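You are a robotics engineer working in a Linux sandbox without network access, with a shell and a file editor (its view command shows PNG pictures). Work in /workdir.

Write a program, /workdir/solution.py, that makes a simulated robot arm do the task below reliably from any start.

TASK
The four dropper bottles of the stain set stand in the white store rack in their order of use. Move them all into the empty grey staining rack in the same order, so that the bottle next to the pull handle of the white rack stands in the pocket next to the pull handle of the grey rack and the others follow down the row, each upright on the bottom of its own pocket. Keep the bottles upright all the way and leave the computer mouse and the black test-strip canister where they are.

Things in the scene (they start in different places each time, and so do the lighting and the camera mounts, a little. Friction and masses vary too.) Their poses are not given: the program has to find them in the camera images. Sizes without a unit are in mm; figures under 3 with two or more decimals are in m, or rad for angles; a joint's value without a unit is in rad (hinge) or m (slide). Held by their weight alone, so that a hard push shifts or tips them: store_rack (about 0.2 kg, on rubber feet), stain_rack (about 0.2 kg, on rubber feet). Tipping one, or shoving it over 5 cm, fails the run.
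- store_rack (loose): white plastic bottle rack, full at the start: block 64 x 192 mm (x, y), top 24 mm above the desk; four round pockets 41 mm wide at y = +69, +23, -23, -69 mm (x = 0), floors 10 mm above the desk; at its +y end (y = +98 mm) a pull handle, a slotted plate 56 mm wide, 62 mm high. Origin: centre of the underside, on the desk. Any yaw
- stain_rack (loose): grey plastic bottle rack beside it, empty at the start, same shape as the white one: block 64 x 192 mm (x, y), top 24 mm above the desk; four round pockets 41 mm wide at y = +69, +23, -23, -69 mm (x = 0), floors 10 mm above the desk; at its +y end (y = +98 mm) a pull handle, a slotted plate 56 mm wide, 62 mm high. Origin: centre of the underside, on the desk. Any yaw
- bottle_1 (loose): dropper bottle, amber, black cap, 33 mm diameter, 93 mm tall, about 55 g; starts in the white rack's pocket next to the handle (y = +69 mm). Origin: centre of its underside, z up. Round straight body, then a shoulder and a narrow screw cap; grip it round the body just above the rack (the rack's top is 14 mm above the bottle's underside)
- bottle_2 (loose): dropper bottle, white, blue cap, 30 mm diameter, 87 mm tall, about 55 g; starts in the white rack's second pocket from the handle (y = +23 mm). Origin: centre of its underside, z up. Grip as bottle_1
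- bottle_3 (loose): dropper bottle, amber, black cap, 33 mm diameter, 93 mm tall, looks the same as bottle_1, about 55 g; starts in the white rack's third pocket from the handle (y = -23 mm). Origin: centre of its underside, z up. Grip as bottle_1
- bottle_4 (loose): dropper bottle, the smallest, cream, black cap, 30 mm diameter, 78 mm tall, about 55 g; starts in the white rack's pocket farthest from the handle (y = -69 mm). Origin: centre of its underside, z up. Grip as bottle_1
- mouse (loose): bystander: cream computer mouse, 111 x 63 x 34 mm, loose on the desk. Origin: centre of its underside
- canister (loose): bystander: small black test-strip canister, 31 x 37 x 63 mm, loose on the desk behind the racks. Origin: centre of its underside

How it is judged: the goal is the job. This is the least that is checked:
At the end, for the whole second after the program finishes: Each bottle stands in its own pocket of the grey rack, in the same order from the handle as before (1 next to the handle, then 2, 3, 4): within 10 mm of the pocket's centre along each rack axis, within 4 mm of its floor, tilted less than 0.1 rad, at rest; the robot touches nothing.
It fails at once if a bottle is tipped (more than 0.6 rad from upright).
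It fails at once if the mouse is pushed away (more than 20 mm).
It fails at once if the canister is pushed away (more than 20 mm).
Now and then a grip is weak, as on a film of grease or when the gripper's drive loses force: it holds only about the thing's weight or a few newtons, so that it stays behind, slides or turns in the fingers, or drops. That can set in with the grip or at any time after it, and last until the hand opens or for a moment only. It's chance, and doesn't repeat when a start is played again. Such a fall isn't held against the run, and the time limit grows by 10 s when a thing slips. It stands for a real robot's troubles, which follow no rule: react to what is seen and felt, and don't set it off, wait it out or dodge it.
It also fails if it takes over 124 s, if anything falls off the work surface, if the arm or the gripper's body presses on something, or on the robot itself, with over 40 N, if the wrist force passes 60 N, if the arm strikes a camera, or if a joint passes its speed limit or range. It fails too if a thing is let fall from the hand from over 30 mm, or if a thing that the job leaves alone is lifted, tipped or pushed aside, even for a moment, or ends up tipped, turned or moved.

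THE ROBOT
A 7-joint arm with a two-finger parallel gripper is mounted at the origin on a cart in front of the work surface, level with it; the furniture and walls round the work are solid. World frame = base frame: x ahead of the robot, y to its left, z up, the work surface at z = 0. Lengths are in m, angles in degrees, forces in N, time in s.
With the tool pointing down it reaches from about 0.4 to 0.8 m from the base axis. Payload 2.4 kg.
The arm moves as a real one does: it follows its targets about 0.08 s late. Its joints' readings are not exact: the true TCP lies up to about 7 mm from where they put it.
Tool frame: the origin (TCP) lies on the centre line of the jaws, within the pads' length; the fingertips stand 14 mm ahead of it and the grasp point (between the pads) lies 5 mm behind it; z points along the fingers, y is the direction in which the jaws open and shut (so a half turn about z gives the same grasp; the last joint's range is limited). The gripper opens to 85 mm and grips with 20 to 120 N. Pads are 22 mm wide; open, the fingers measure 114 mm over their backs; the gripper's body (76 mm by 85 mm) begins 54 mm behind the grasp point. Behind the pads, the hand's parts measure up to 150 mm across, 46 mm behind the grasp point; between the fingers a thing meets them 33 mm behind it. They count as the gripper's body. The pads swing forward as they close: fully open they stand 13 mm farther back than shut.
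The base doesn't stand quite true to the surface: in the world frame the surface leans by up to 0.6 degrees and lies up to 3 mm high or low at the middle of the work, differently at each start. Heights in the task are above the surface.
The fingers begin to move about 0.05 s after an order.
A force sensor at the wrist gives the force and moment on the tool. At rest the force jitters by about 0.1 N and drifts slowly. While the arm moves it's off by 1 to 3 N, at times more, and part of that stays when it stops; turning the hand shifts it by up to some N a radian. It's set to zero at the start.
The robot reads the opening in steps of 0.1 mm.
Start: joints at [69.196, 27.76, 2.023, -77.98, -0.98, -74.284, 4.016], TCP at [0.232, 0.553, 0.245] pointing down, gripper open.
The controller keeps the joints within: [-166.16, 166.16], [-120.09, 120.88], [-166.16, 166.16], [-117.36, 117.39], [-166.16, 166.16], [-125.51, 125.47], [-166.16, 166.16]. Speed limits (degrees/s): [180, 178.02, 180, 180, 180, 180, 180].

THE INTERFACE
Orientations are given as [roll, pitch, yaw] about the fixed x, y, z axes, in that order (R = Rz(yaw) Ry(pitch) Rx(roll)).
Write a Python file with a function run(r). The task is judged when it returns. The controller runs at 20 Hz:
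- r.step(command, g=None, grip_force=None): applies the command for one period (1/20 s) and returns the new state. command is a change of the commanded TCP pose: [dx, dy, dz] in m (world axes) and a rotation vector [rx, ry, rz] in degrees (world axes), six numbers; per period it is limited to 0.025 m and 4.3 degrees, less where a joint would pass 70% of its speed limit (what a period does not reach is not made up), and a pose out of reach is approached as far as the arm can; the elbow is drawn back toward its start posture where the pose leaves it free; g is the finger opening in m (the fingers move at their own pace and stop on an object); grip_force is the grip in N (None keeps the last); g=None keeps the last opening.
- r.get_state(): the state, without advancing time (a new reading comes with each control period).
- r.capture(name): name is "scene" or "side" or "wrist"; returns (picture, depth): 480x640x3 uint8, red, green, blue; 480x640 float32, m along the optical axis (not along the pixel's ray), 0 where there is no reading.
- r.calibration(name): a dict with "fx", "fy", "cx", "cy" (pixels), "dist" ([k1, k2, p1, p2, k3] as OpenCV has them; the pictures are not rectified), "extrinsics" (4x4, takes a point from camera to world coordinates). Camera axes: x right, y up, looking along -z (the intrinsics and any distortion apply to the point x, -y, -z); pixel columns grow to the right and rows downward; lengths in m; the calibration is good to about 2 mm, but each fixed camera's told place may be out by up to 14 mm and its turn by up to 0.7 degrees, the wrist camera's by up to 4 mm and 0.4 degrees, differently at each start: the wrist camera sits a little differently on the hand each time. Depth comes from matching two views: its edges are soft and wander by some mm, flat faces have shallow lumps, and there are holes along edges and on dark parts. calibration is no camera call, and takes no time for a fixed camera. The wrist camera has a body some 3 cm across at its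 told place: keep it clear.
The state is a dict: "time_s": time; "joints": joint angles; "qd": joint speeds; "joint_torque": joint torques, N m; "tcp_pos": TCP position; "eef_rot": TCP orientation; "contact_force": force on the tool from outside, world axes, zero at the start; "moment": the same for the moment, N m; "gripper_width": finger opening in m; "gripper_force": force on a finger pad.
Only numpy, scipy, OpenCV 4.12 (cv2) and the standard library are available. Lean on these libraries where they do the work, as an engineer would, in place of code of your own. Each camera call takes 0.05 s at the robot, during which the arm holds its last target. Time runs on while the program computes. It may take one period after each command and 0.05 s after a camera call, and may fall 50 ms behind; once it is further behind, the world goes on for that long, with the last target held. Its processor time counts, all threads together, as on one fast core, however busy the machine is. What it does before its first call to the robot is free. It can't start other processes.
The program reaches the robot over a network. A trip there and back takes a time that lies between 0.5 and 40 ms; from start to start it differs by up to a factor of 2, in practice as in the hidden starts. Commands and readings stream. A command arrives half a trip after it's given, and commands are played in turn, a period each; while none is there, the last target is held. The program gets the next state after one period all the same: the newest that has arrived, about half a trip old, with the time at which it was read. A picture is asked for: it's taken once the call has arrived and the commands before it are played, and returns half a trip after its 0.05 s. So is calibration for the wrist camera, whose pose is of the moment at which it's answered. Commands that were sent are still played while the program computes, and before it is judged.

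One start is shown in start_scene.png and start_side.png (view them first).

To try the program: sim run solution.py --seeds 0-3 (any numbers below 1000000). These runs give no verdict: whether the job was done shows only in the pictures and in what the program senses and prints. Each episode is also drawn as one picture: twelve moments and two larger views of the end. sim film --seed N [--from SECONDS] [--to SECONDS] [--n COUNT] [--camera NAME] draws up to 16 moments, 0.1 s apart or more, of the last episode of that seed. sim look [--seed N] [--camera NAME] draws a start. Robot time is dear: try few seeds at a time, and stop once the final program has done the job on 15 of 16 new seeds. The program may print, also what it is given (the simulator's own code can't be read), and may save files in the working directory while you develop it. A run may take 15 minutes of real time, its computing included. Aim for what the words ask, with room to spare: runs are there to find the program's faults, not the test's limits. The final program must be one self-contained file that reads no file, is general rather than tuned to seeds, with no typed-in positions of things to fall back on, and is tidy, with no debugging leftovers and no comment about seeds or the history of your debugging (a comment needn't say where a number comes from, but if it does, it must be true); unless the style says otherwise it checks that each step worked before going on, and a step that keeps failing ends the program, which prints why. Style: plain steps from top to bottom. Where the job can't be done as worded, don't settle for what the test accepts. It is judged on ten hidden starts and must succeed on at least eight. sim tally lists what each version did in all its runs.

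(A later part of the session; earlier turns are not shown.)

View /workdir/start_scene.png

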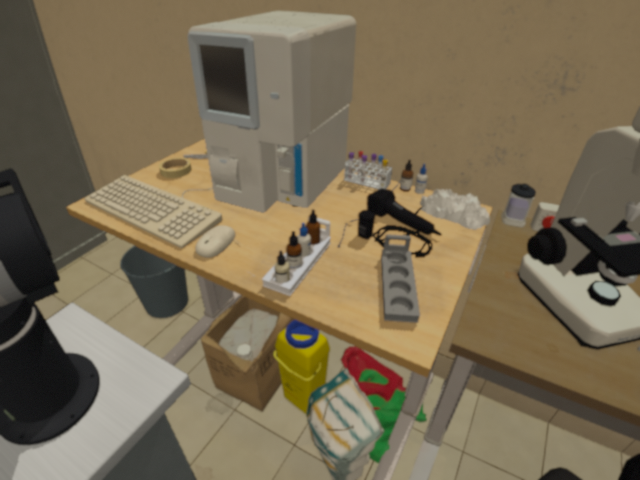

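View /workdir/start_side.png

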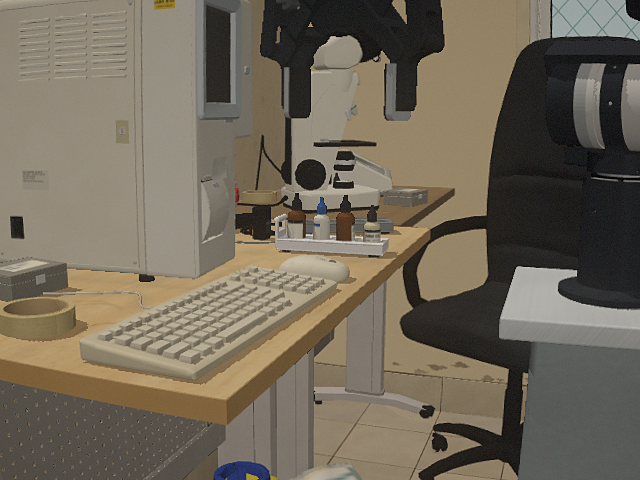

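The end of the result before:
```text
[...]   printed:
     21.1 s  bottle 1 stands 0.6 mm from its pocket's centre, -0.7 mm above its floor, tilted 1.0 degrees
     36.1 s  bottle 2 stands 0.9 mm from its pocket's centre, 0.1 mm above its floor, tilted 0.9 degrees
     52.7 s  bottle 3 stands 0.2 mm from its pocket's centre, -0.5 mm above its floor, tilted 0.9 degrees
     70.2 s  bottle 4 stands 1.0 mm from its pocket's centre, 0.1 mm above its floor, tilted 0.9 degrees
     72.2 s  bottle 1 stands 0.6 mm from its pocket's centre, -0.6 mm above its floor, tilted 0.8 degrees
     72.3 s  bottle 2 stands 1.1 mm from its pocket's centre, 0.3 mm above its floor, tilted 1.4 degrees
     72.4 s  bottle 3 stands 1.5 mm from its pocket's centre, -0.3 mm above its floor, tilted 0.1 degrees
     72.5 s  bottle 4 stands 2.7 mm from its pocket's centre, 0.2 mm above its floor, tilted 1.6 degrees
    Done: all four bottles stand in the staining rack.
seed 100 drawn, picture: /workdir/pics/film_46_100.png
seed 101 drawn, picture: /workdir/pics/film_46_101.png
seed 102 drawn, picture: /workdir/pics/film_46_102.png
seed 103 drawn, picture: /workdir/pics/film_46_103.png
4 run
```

```bash
cd /workdir; sim run solution.py --seeds 104-109 > dev/r2.txt; cat dev/r2.txt
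```

```text
seed 104: ran (90.32 s, 0.57 s of it while the program computed)
  peaks (forces smoothed over 0.04 s; joint_speed as a share of its limit): {'wrist_N': 11.16, 'joint_speed': 0.55}
  printed:
     21.9 s  bottle 1 stands 0.7 mm from its pocket's centre, -0.4 mm above its floor, tilted 0.3 degrees
     39.3 s  bottle 2 stands 0.6 mm from its pocket's centre, 0.1 mm above its floor, tilted 0.6 degrees
     46.4 s  trouble with bottle 3: it slid 24 mm and turned 0 degrees in the fingers
     48.0 s  bottle 3 stands 199.5 mm from its pocket's centre, -0.5 mm above its floor, tilted 0.9 degrees
     62.2 s  bottle 3 stands 0.1 mm from its pocket's centre, -0.4 mm above its floor, tilted 0.6 degrees
     68.9 s  trouble with bottle 4: it slid 6 mm and turned 1 degrees in the fingers
     72.7 s  bottle 4 stands 145.9 mm from its pocket's centre, 0.2 mm above its floor, tilted 1.1 degrees
     85.5 s  bottle 4 stands 0.7 mm from its pocket's centre, 0.2 mm above its floor, tilted 1.2 degrees
     88.7 s  bottle 1 stands 1.5 mm from its pocket's centre, -0.5 mm above its floor, tilted 1.4 degrees
     88.7 s  bottle 2 stands 2.3 mm from its pocket's centre, 0.6 mm above its floor, tilted 1.7 degrees
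     88.8 s  bottle 3 stands 0.8 mm from its pocket's centre, -0.6 mm above its floor, tilted 1.1 degrees
     88.9 s  bottle 4 stands 0.6 mm from its pocket's centre, 0.3 mm above its floor, tilted 0.6 degrees
    Done: all four bottles stand in the staining rack.
seed 105: ran (73.93 s, 0.64 s of it while the program computed)
  peaks (forces smoothed over 0.04 s; joint_speed as a share of its limit): {'wrist_N': 8.15, 'joint_speed': 0.38}
  printed:
     21.2 s  bottle 1 stands 1.1 mm from its pocket's centre, -0.3 mm above its floor, tilted 0.5 degrees
     38.3 s  bottle 2 stands 1.0 mm from its pocket's centre, 0.3 mm above its floor, tilted 0.6 degrees
     54.6 s  bottle 3 stands 0.2 mm from its pocket's centre, -0.3 mm above its floor, tilted 0.3 degrees
     70.1 s  bottle 4 stands 0.3 mm from its pocket's centre, 0.3 mm above its floor, tilted 0.8 degrees
     72.3 s  bottle 1 stands 1.5 mm from its pocket's centre, -0.4 mm above its floor, tilted 0.7 degrees
     72.3 s  bottle 2 stands 0.4 mm from its pocket's centre, 0.3 mm above its floor, tilted 1.6 degrees
     72.4 s  bottle 3 stands 1.2 mm from its pocket's centre, -0.3 mm above its floor, tilted 0.7 degrees
     72.5 s  bottle 4 stands 1.1 mm from its pocket's centre, 0.1 mm above its floor, tilted 1.2 degrees
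    Done: all four bottles stand in the staining rack.
seed 106: ran (82.33 s, 0.73 s of it while the program computed)
  peaks (forces smoothed over 0.04 s; joint_speed as a share of its limit): {'wrist_N': 9.6, 'joint_speed': 0.6}
  printed:
     19.6 s  bottle 4 stands 0.4 mm from its pocket's centre, 0.4 mm above its floor, tilted 0.6 degrees
     25.2 s  trouble with bottle 3: the grip gave way
     30.5 s  bottle 3 stands 189.1 mm from its pocket's centre, -0.3 mm above its floor, tilted 0.6 degrees
     44.4 s  bottle 3 stands 0.0 mm from its pocket's centre, -0.2 mm above its floor, tilted 0.5 degrees
     59.5 s  bottle 2 stands 1.5 mm from its pocket's centre, 0.4 mm above its floor, tilted 0.9 degrees
     78.8 s  bottle 1 stands 0.2 mm from its pocket's centre, -0.2 mm above its floor, tilted 0.4 degrees
     80.7 s  bottle 1 stands 0.8 mm from its pocket's centre, -0.4 mm above its floor, tilted 0.3 degrees
     80.8 s  bottle 2 stands 2.7 mm from its pocket's centre, 0.2 mm above its floor, tilted 0.1 degrees
     80.8 s  bottle 3 stands 1.3 mm from its pocket's centre, -0.5 mm above its floor, tilted 0.4 degrees
     80.9 s  bottle 4 stands 1.1 mm from its pocket's centre, 0.2 mm above its floor, tilted 0.6 degrees
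    Done: all four bottles stand in the staining rack.
seed 107: ran (75.03 s, 0.72 s of it while the program computed)
  peaks (forces smoothed over 0.04 s; joint_speed as a share of its limit): {'wrist_N': 9.67, 'joint_speed': 0.38}
  printed:
     22.5 s  bottle 4 stands 0.3 mm from its pocket's centre, 0.2 mm above its floor, tilted 0.7 degrees
     39.4 s  bottle 3 stands 0.9 mm from its pocket's centre, -0.2 mm above its floor, tilted 0.4 degrees
     55.5 s  bottle 2 stands 1.2 mm from its pocket's centre, 0.5 mm above its floor, tilted 1.2 degrees
     70.7 s  bottle 1 stands 1.6 mm from its pocket's centre, -0.2 mm above its floor, tilted 0.5 degrees
     73.4 s  bottle 1 stands 1.5 mm from its pocket's centre, -0.1 mm above its floor, tilted 0.6 degrees
     73.5 s  bottle 2 stands 1.2 mm from its pocket's centre, 0.6 mm above its floor, tilted 1.8 degrees
     73.5 s  bottle 3 stands 1.6 mm from its pocket's centre, -0.1 mm above its floor, tilted 1.5 degrees
     73.6 s  bottle 4 stands 0.5 mm from its pocket's centre, 0.5 mm above its floor, tilted 0.1 degrees
    Done: all four bottles stand in the staining rack.
seed 108: ran (84.34 s, 0.62 s of it while the program computed)
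  peaks (forces smoothed over 0.04 s; joint_speed as a share of its limit): {'wrist_N': 9.52, 'joint_speed': 0.38}
  printed:
     21.9 s  bottle 4 stands 0.3 mm from its pocket's centre, 0.2 mm above its floor, tilted 1.4 degrees
     28.0 s  trouble with bottle 3: the grip gave way
     32.3 s  bottle 3 stands 242.9 mm from its pocket's centre, -0.3 mm above its floor, tilted 1.0 degrees
     37.4 s  trouble with bottle 3: it slid 24 mm and turned 1 degrees in the fingers
     39.0 s  bottle 3 stands 244.0 mm from its pocket's centre, -0.5 mm above its floor, tilted 1.1 degrees
     53.1 s  bottle 3 stands 0.3 mm from its pocket's centre, -0.4 mm above its floor, tilted 0.6 degrees
     66.2 s  bottle 2 stands 0.6 mm from its pocket's centre, 0.2 mm above its floor, tilted 0.3 degrees
     79.7 s  bottle 1 stands 0.2 mm from its pocket's centre, -0.5 mm above its floor, tilted 0.5 degrees
     82.7 s  bottle 1 stands 2.2 mm from its pocket's centre, -0.2 mm above its floor, tilted 1.7 degrees
     82.8 s  bottle 2 stands 1.2 mm from its pocket's centre, 0.4 mm above its floor, tilted 0.7 degrees
     82.8 s  bottle 3 stands 0.5 mm from its pocket's centre, -0.4 mm above its floor, tilted 0.9 degrees
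     82.9 s  bottle 4 stands 1.3 mm from its pocket's centre, 0.0 mm above its floor, tilted 1.0 degrees
    Done: all four bottles stand in the staining rack.
seed 109: ran (71.28 s, 0.97 s of it while the program computed)
  peaks (forces smoothed over 0.04 s; joint_speed as a share of its limit): {'wrist_N': 10.38, 'joint_speed': 0.38}
  printed:
     19.9 s  bottle 4 stands 0.2 mm from its pocket's centre, 0.2 mm above its floor, tilted 1.1 degrees
     34.6 s  bottle 3 stands 0.4 mm from its pocket's centre, -0.4 mm above its floor, tilted 0.8 degrees
     50.0 s  bottle 2 stands 1.6 mm from its pocket's centre, 0.2 mm above its floor, tilted 0.6 degrees
     67.5 s  bottle 1 stands 0.9 mm from its pocket's centre, -0.5 mm above its floor, tilted 0.7 degrees
     69.6 s  bottle 1 stands 1.2 mm from its pocket's centre, -0.3 mm above its floor, tilted 0.3 degrees
     69.7 s  bottle 2 stands 1.3 mm from its pocket's centre, 0.4 mm above its floor, tilted 1.8 degrees
     69.8 s  bottle 3 stands 0.4 mm from its pocket's centre, -0.4 mm above its floor, tilted 1.1 degrees
     69.9 s  bottle 4 stands 0.7 mm from its pocket's centre, -0.2 mm above its floor, tilted 2.5 degrees
    Done: all four bottles stand in the staining rack.
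seed 104 drawn, picture: /workdir/pics/film_52_104.png
seed 105 drawn, picture: /workdir/pics/film_52_105.png
seed 106 drawn, picture: /workdir/pics/film_52_106.png
seed 107 drawn, picture: /workdir/pics/film_52_107.png
seed 108 drawn, picture: /workdir/pics/film_52_108.png
seed 109 drawn, picture: /workdir/pics/film_52_109.png
6 run
```

```bash
cd /workdir; sim run solution.py --seeds 110-115 > dev/r3.txt; cat dev/r3.txt; sim tally solution.py
```

```text
seed 110: ran (72.48 s, 0.57 s of it while the program computed)
  peaks (forces smoothed over 0.04 s; joint_speed as a share of its limit): {'wrist_N': 10.6, 'joint_speed': 0.43}
  printed:
     20.9 s  bottle 4 stands 0.8 mm from its pocket's centre, 0.2 mm above its floor, tilted 0.7 degrees
     38.8 s  bottle 3 stands 0.8 mm from its pocket's centre, -0.3 mm above its floor, tilted 0.6 degrees
     54.0 s  bottle 2 stands 1.6 mm from its pocket's centre, 0.0 mm above its floor, tilted 0.3 degrees
     69.2 s  bottle 1 stands 1.4 mm from its pocket's centre, -0.7 mm above its floor, tilted 0.6 degrees
     70.8 s  bottle 1 stands 2.3 mm from its pocket's centre, -0.5 mm above its floor, tilted 1.0 degrees
     70.9 s  bottle 2 stands 2.4 mm from its pocket's centre, -0.1 mm above its floor, tilted 0.3 degrees
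     71.0 s  bottle 3 stands 0.9 mm from its pocket's centre, -0.9 mm above its floor, tilted 0.9 degrees
     71.1 s  bottle 4 stands 1.9 mm from its pocket's centre, 0.2 mm above its floor, tilted 0.3 degrees
    Done: all four bottles stand in the staining rack.
seed 111: ran (74.88 s, 0.59 s of it while the program computed)
  peaks (forces smoothed over 0.04 s; joint_speed as a share of its limit): {'wrist_N': 10.72, 'joint_speed': 0.5}
  printed:
     22.1 s  bottle 4 stands 1.0 mm from its pocket's centre, 0.2 mm above its floor, tilted 0.8 degrees
     38.1 s  bottle 3 stands 1.1 mm from its pocket's centre, -0.4 mm above its floor, tilted 0.9 degrees
     54.5 s  bottle 2 stands 0.5 mm from its pocket's centre, 0.4 mm above its floor, tilted 0.2 degrees
     70.4 s  bottle 1 stands 0.9 mm from its pocket's centre, -0.3 mm above its floor, tilted 0.6 degrees
     73.2 s  bottle 1 stands 0.6 mm from its pocket's centre, -0.4 mm above its floor, tilted 0.8 degrees
     73.3 s  bottle 2 stands 2.6 mm from its pocket's centre, 0.1 mm above its floor, tilted 1.7 degrees
     73.4 s  bottle 3 stands 1.3 mm from its pocket's centre, -0.3 mm above its floor, tilted 1.4 degrees
     73.5 s  bottle 4 stands 0.8 mm from its pocket's centre, 0.1 mm above its floor, tilted 0.6 degrees
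    Done: all four bottles stand in the staining rack.
seed 112: ran (70.86 s, 0.57 s of it while the program computed)
  peaks (forces smoothed over 0.04 s; joint_speed as a share of its limit): {'wrist_N': 10.54, 'joint_speed': 0.42}
  printed:
     22.2 s  bottle 1 stands 0.4 mm from its pocket's centre, -0.1 mm above its floor, tilted 0.4 degrees
     38.3 s  bottle 2 stands 1.0 mm from its pocket's centre, 0.5 mm above its floor, tilted 0.8 degrees
     54.0 s  bottle 3 stands 2.0 mm from its pocket's centre, -0.4 mm above its floor, tilted 0.6 degrees
     67.5 s  bottle 4 stands 1.5 mm from its pocket's centre, 0.1 mm above its floor, tilted 1.3 degrees
     69.2 s  bottle 1 stands 0.7 mm from its pocket's centre, -0.2 mm above its floor, tilted 0.4 degrees
     69.3 s  bottle 2 stands 1.5 mm from its pocket's centre, 0.3 mm above its floor, tilted 0.7 degrees
     69.4 s  bottle 3 stands 1.3 mm from its pocket's centre, -0.3 mm above its floor, tilted 0.3 degrees
     69.5 s  bottle 4 stands 1.1 mm from its pocket's centre, 0.3 mm above its floor, tilted 0.6 degrees
    Done: all four bottles stand in the staining rack.
seed 113: ran (68.28 s, 0.54 s of it while the program computed)
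  peaks (forces smoothed over 0.04 s; joint_speed as a share of its limit): {'wrist_N': 9.98, 'joint_speed': 0.48}
  printed:
     19.0 s  bottle 1 stands 0.5 mm from its pocket's centre, -0.1 mm above its floor, tilted 1.0 degrees
     33.0 s  bottle 2 stands 1.5 mm from its pocket's centre, 0.5 mm above its floor, tilted 1.0 degrees
     47.9 s  bottle 3 stands 0.8 mm from its pocket's centre, -0.2 mm above its floor, tilted 1.0 degrees
     64.8 s  bottle 4 stands 1.3 mm from its pocket's centre, 0.5 mm above its floor, tilted 1.0 degrees
     66.6 s  bottle 1 stands 0.4 mm from its pocket's centre, -0.0 mm above its floor, tilted 0.9 degrees
     66.7 s  bottle 2 stands 0.8 mm from its pocket's centre, 0.5 mm above its floor, tilted 0.5 degrees
     66.8 s  bottle 3 stands 0.2 mm from its pocket's centre, -0.4 mm above its floor, tilted 1.0 degrees
     66.9 s  bottle 4 stands 1.5 mm from its pocket's centre, 0.3 mm above its floor, tilted 0.5 degrees
    Done: all four bottles stand in the staining rack.
seed 114: ran (92.35 s, 0.56 s of it while the program computed)
  peaks (forces smoothed over 0.04 s; joint_speed as a share of its limit): {'wrist_N': 12.17, 'joint_speed': 0.49}
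  printed:
     10.7 s  trouble with bottle 1: it slid 24 mm and turned 1 degrees in the fingers
     12.3 s  bottle 1 stands 200.2 mm from its pocket's centre, -0.8 mm above its floor, tilted 0.9 degrees
     26.2 s  bottle 1 stands 0.3 mm from its pocket's centre, -0.7 mm above its floor, tilted 0.6 degrees
     32.6 s  trouble with bottle 2: it slid 7 mm and turned 0 degrees in the fingers
     37.4 s  bottle 2 stands 214.6 mm from its pocket's centre, 0.0 mm above its floor, tilted 1.1 degrees
     51.3 s  bottle 2 stands 0.6 mm from its pocket's centre, -0.0 mm above its floor, tilted 1.1 degrees
     68.7 s  bottle 3 stands 0.2 mm from its pocket's centre, -0.6 mm above its floor, tilted 0.5 degrees
     88.8 s  bottle 4 stands 1.1 mm from its pocket's centre, -0.1 mm above its floor, tilted 0.6 degrees
     90.7 s  bottle 1 stands 0.9 mm from its pocket's centre, -0.2 mm above its floor, tilted 0.7 degrees
     90.8 s  bottle 2 stands 1.9 mm from its pocket's centre, 0.1 mm above its floor, tilted 0.6 degrees
     90.8 s  bottle 3 stands 0.2 mm from its pocket's centre, -0.6 mm above its floor, tilted 0.6 degrees
     90.9 s  bottle 4 stands 0.9 mm from its pocket's centre, 0.1 mm above its floor, tilted 1.0 degrees
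    Done: all four bottles stand in the staining rack.
seed 115: ran (70.58 s, 0.61 s of it while the program computed)
  peaks (forces smoothed over 0.04 s; joint_speed as a share of its limit): {'wrist_N': 10.86, 'joint_speed': 0.37}
  printed:
     18.4 s  bottle 1 stands 1.6 mm from its pocket's centre, -0.4 mm above its floor, tilted 0.8 degrees
     34.3 s  bottle 2 stands 0.3 mm from its pocket's centre, 0.5 mm above its floor, tilted 0.4 degrees
     50.0 s  bottle 3 stands 0.6 mm from its pocket's centre, -0.5 mm above its floor, tilted 0.7 degrees
     65.8 s  bottle 4 stands 1.5 mm from its pocket's centre, 0.3 mm above its floor, tilted 0.6 degrees
     68.9 s  bottle 1 stands 1.2 mm from its pocket's centre, -0.4 mm above its floor, tilted 0.5 degrees
     69.0 s  bottle 2 stands 1.5 mm from its pocket's centre, 0.4 mm above its floor, tilted 1.4 degrees
     69.1 s  bottle 3 stands 2.2 mm from its pocket's centre, -0.6 mm above its floor, tilted 1.7 degrees
     69.2 s  bottle 4 stands 1.1 mm from its pocket's centre, 0.1 mm above its floor, tilted 1.7 degrees
    Done: all four bottles stand in the staining rack.
seed 110 drawn, picture: /workdir/pics/film_58_110.png
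seed 111 drawn, picture: /workdir/pics/film_58_111.png
seed 112 drawn, picture: /workdir/pics/film_58_112.png
seed 113 drawn, picture: /workdir/pics/film_58_113.png
seed 114 drawn, picture: /workdir/pics/film_58_114.png
seed 115 drawn, picture: /workdir/pics/film_58_115.png
6 run
versions 1-1: 4 runs
version 2, dev/p1.py: 2 runs, on seeds 0-1; peak wrist force 1 N, highest fall 0 mm, largest shift of a thing to be left alone 0 mm
version 3, dev/p0.py: 20 runs, on seeds 4-23; peak wrist force 0 N, highest fall 0 mm, largest shift of a thing to be left alone 0 mm
version 4, dev/p2.py: 1 runs, on seeds 0; peak wrist force 1 N, highest fall 0 mm, largest shift of a thing to be left alone 0 mm
version 5, dev/try.py: 1 runs, on seeds 0; peak wrist force 10 N, highest fall 0 mm, largest shift of a thing to be left alone 0 mm
version 6, dev/try.py: 3 runs, on seeds 5,7-8; peak wrist force 12 N, highest fall 0 mm, largest shift of a thing to be left alone 0 mm
version 7, dev/try.py: 2 runs, on seeds 1-2; peak wrist force 12 N, highest fall 20 mm, largest shift of a thing to be left alone 0 mm
version 8, dev/try.py: 2 runs, on seeds 3-4; peak wrist force 12 N, highest fall 11 mm, largest shift of a thing to be left alone 0 mm
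version 9, dev/try.py: 1 runs, on seeds 4; peak wrist force 12 N, highest fall 10 mm, largest shift of a thing to be left alone 0 mm
version 10, dev/try.py: 2 runs, on seeds 6,9; peak wrist force 11 N, highest fall 17 mm, largest shift of a thing to be left alone 0 mm
version 11, dev/try.py: 2 runs, on seeds 9-10; peak wrist force 11 N, highest fall 11 mm, largest shift of a thing to be left alone 0 mm
version 12, dev/try.py: 2 runs, on seeds 9-10; peak wrist force 11 N, highest fall 4 mm, largest shift of a thing to be left alone 0 mm
version 13, solution.py as it stands: 16 runs, on seeds 100-115; peak wrist force 12 N, highest fall 0 mm, largest shift of a thing to be left alone 1 mm
```

```bash
cd /workdir; python3 - <<'E'
import cv2,glob,numpy as np
ims=[]
for s in range(100,116):
    im=cv2.imread(glob.glob(f'pics/film_*_{s}.png')[0])[675:1035,0:600].copy()
    cv2.putText(im,str(s),(520,25),0,0.8,(0,255,255),2);ims.append(im)
cv2.imwrite('dev/a.png',np.vstack([np.hstack(ims[i:i+3]) for i in range(0,9,3)]))
ims+= [ims[0]*0]*2
cv2.imwrite('dev/b.png',np.vstack([np.hstack(ims[i:i+3]) for i in range(9,18,3)]))
E
sim tally | tail -3; awk 'length>120' solution.py; grep -n -i -e seed -e debug -e "open(" solution.py
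```

View /workdir/dev/a.png

View /workdir/dev/b.png

```text
version 11, dev/try.py: 2 runs, on seeds 9-10; peak wrist force 11 N, highest fall 11 mm, largest shift of a thing to be left alone 0 mm
version 12, dev/try.py: 2 runs, on seeds 9-10; peak wrist force 11 N, highest fall 4 mm, largest shift of a thing to be left alone 0 mm
version 13, solution.py as it stands: 16 runs, on seeds 100-115; peak wrist force 12 N, highest fall 0 mm, largest shift of a thing to be left alone 1 mm
```

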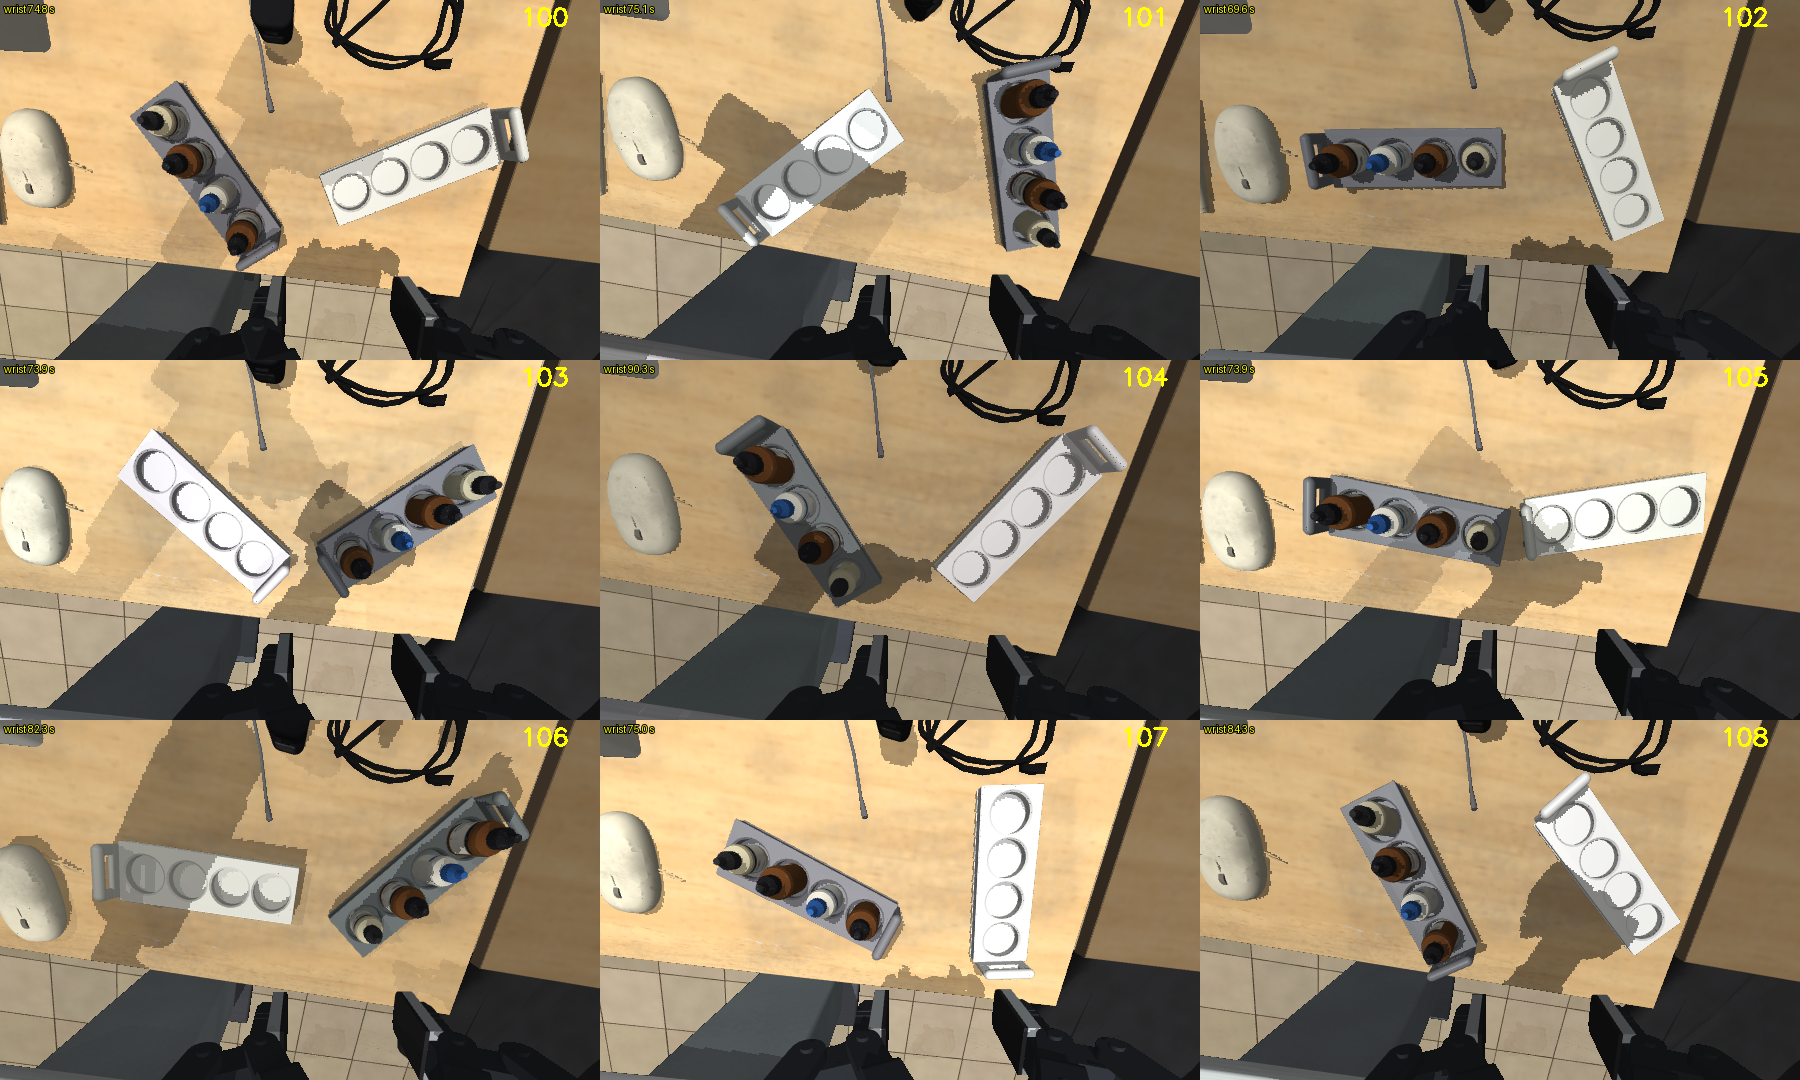

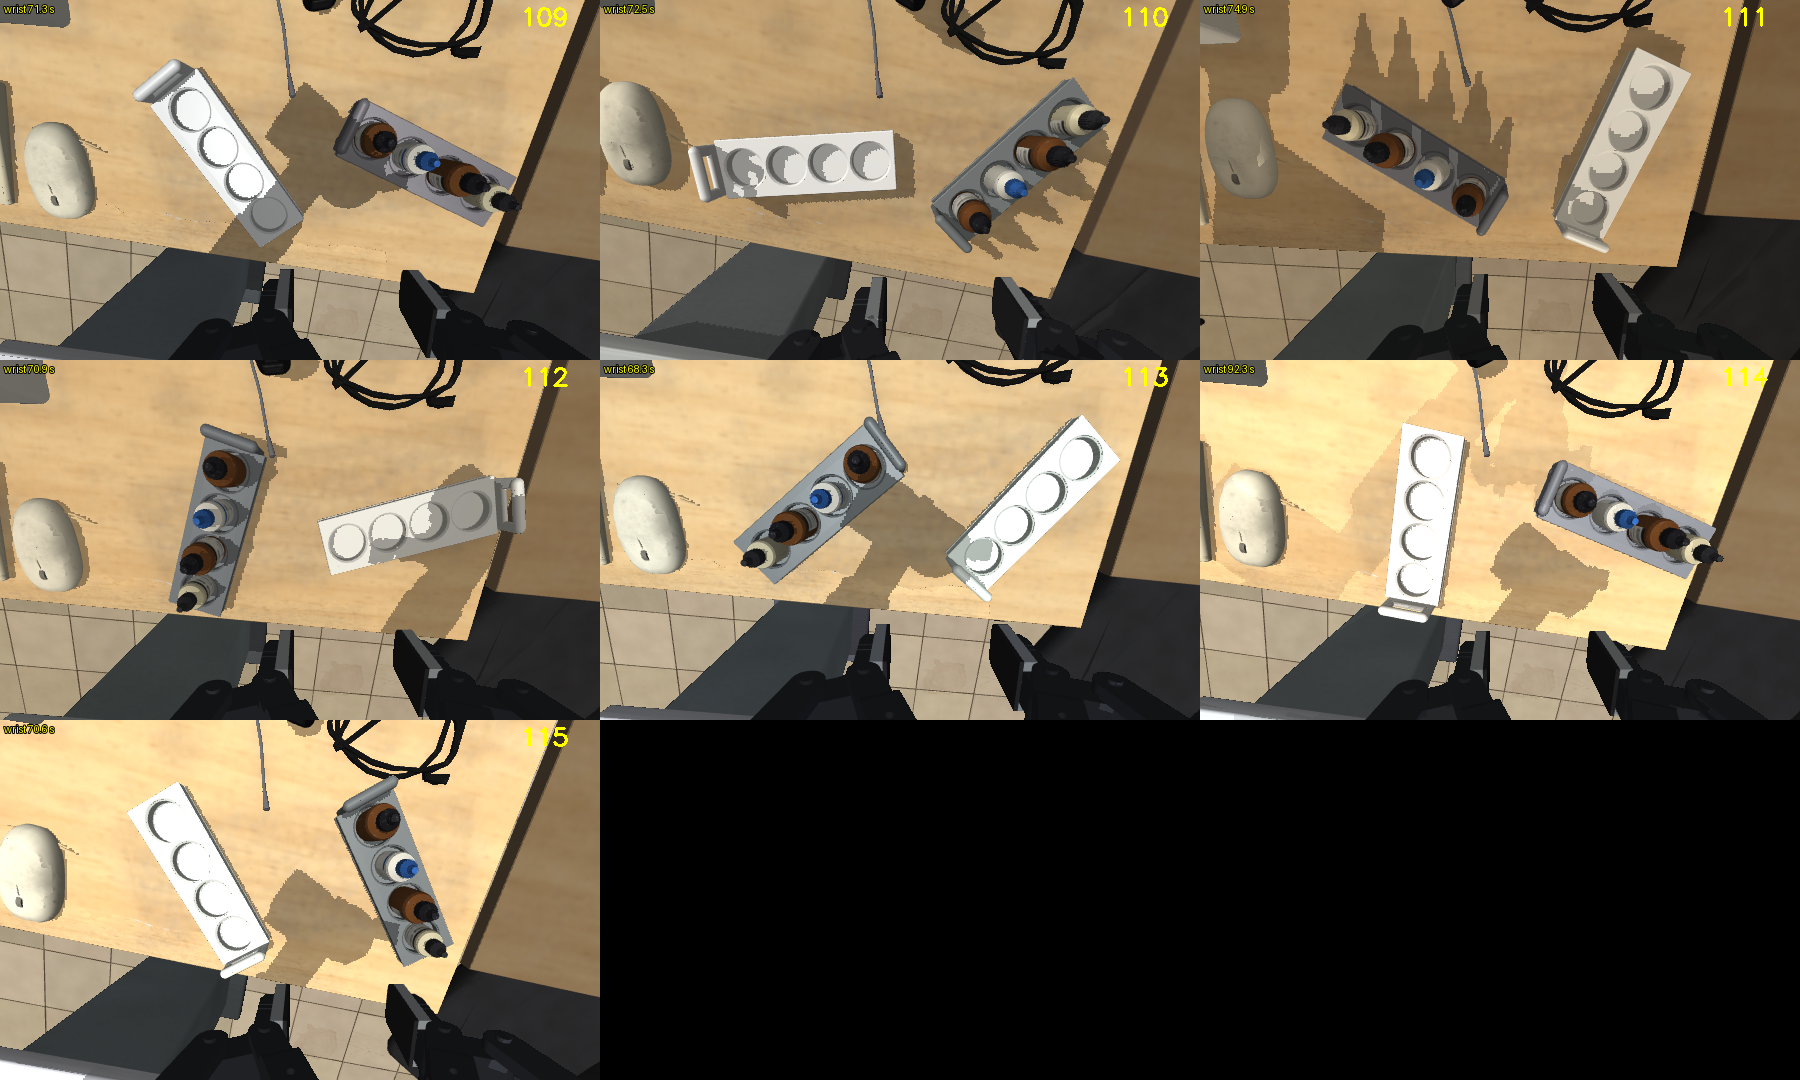

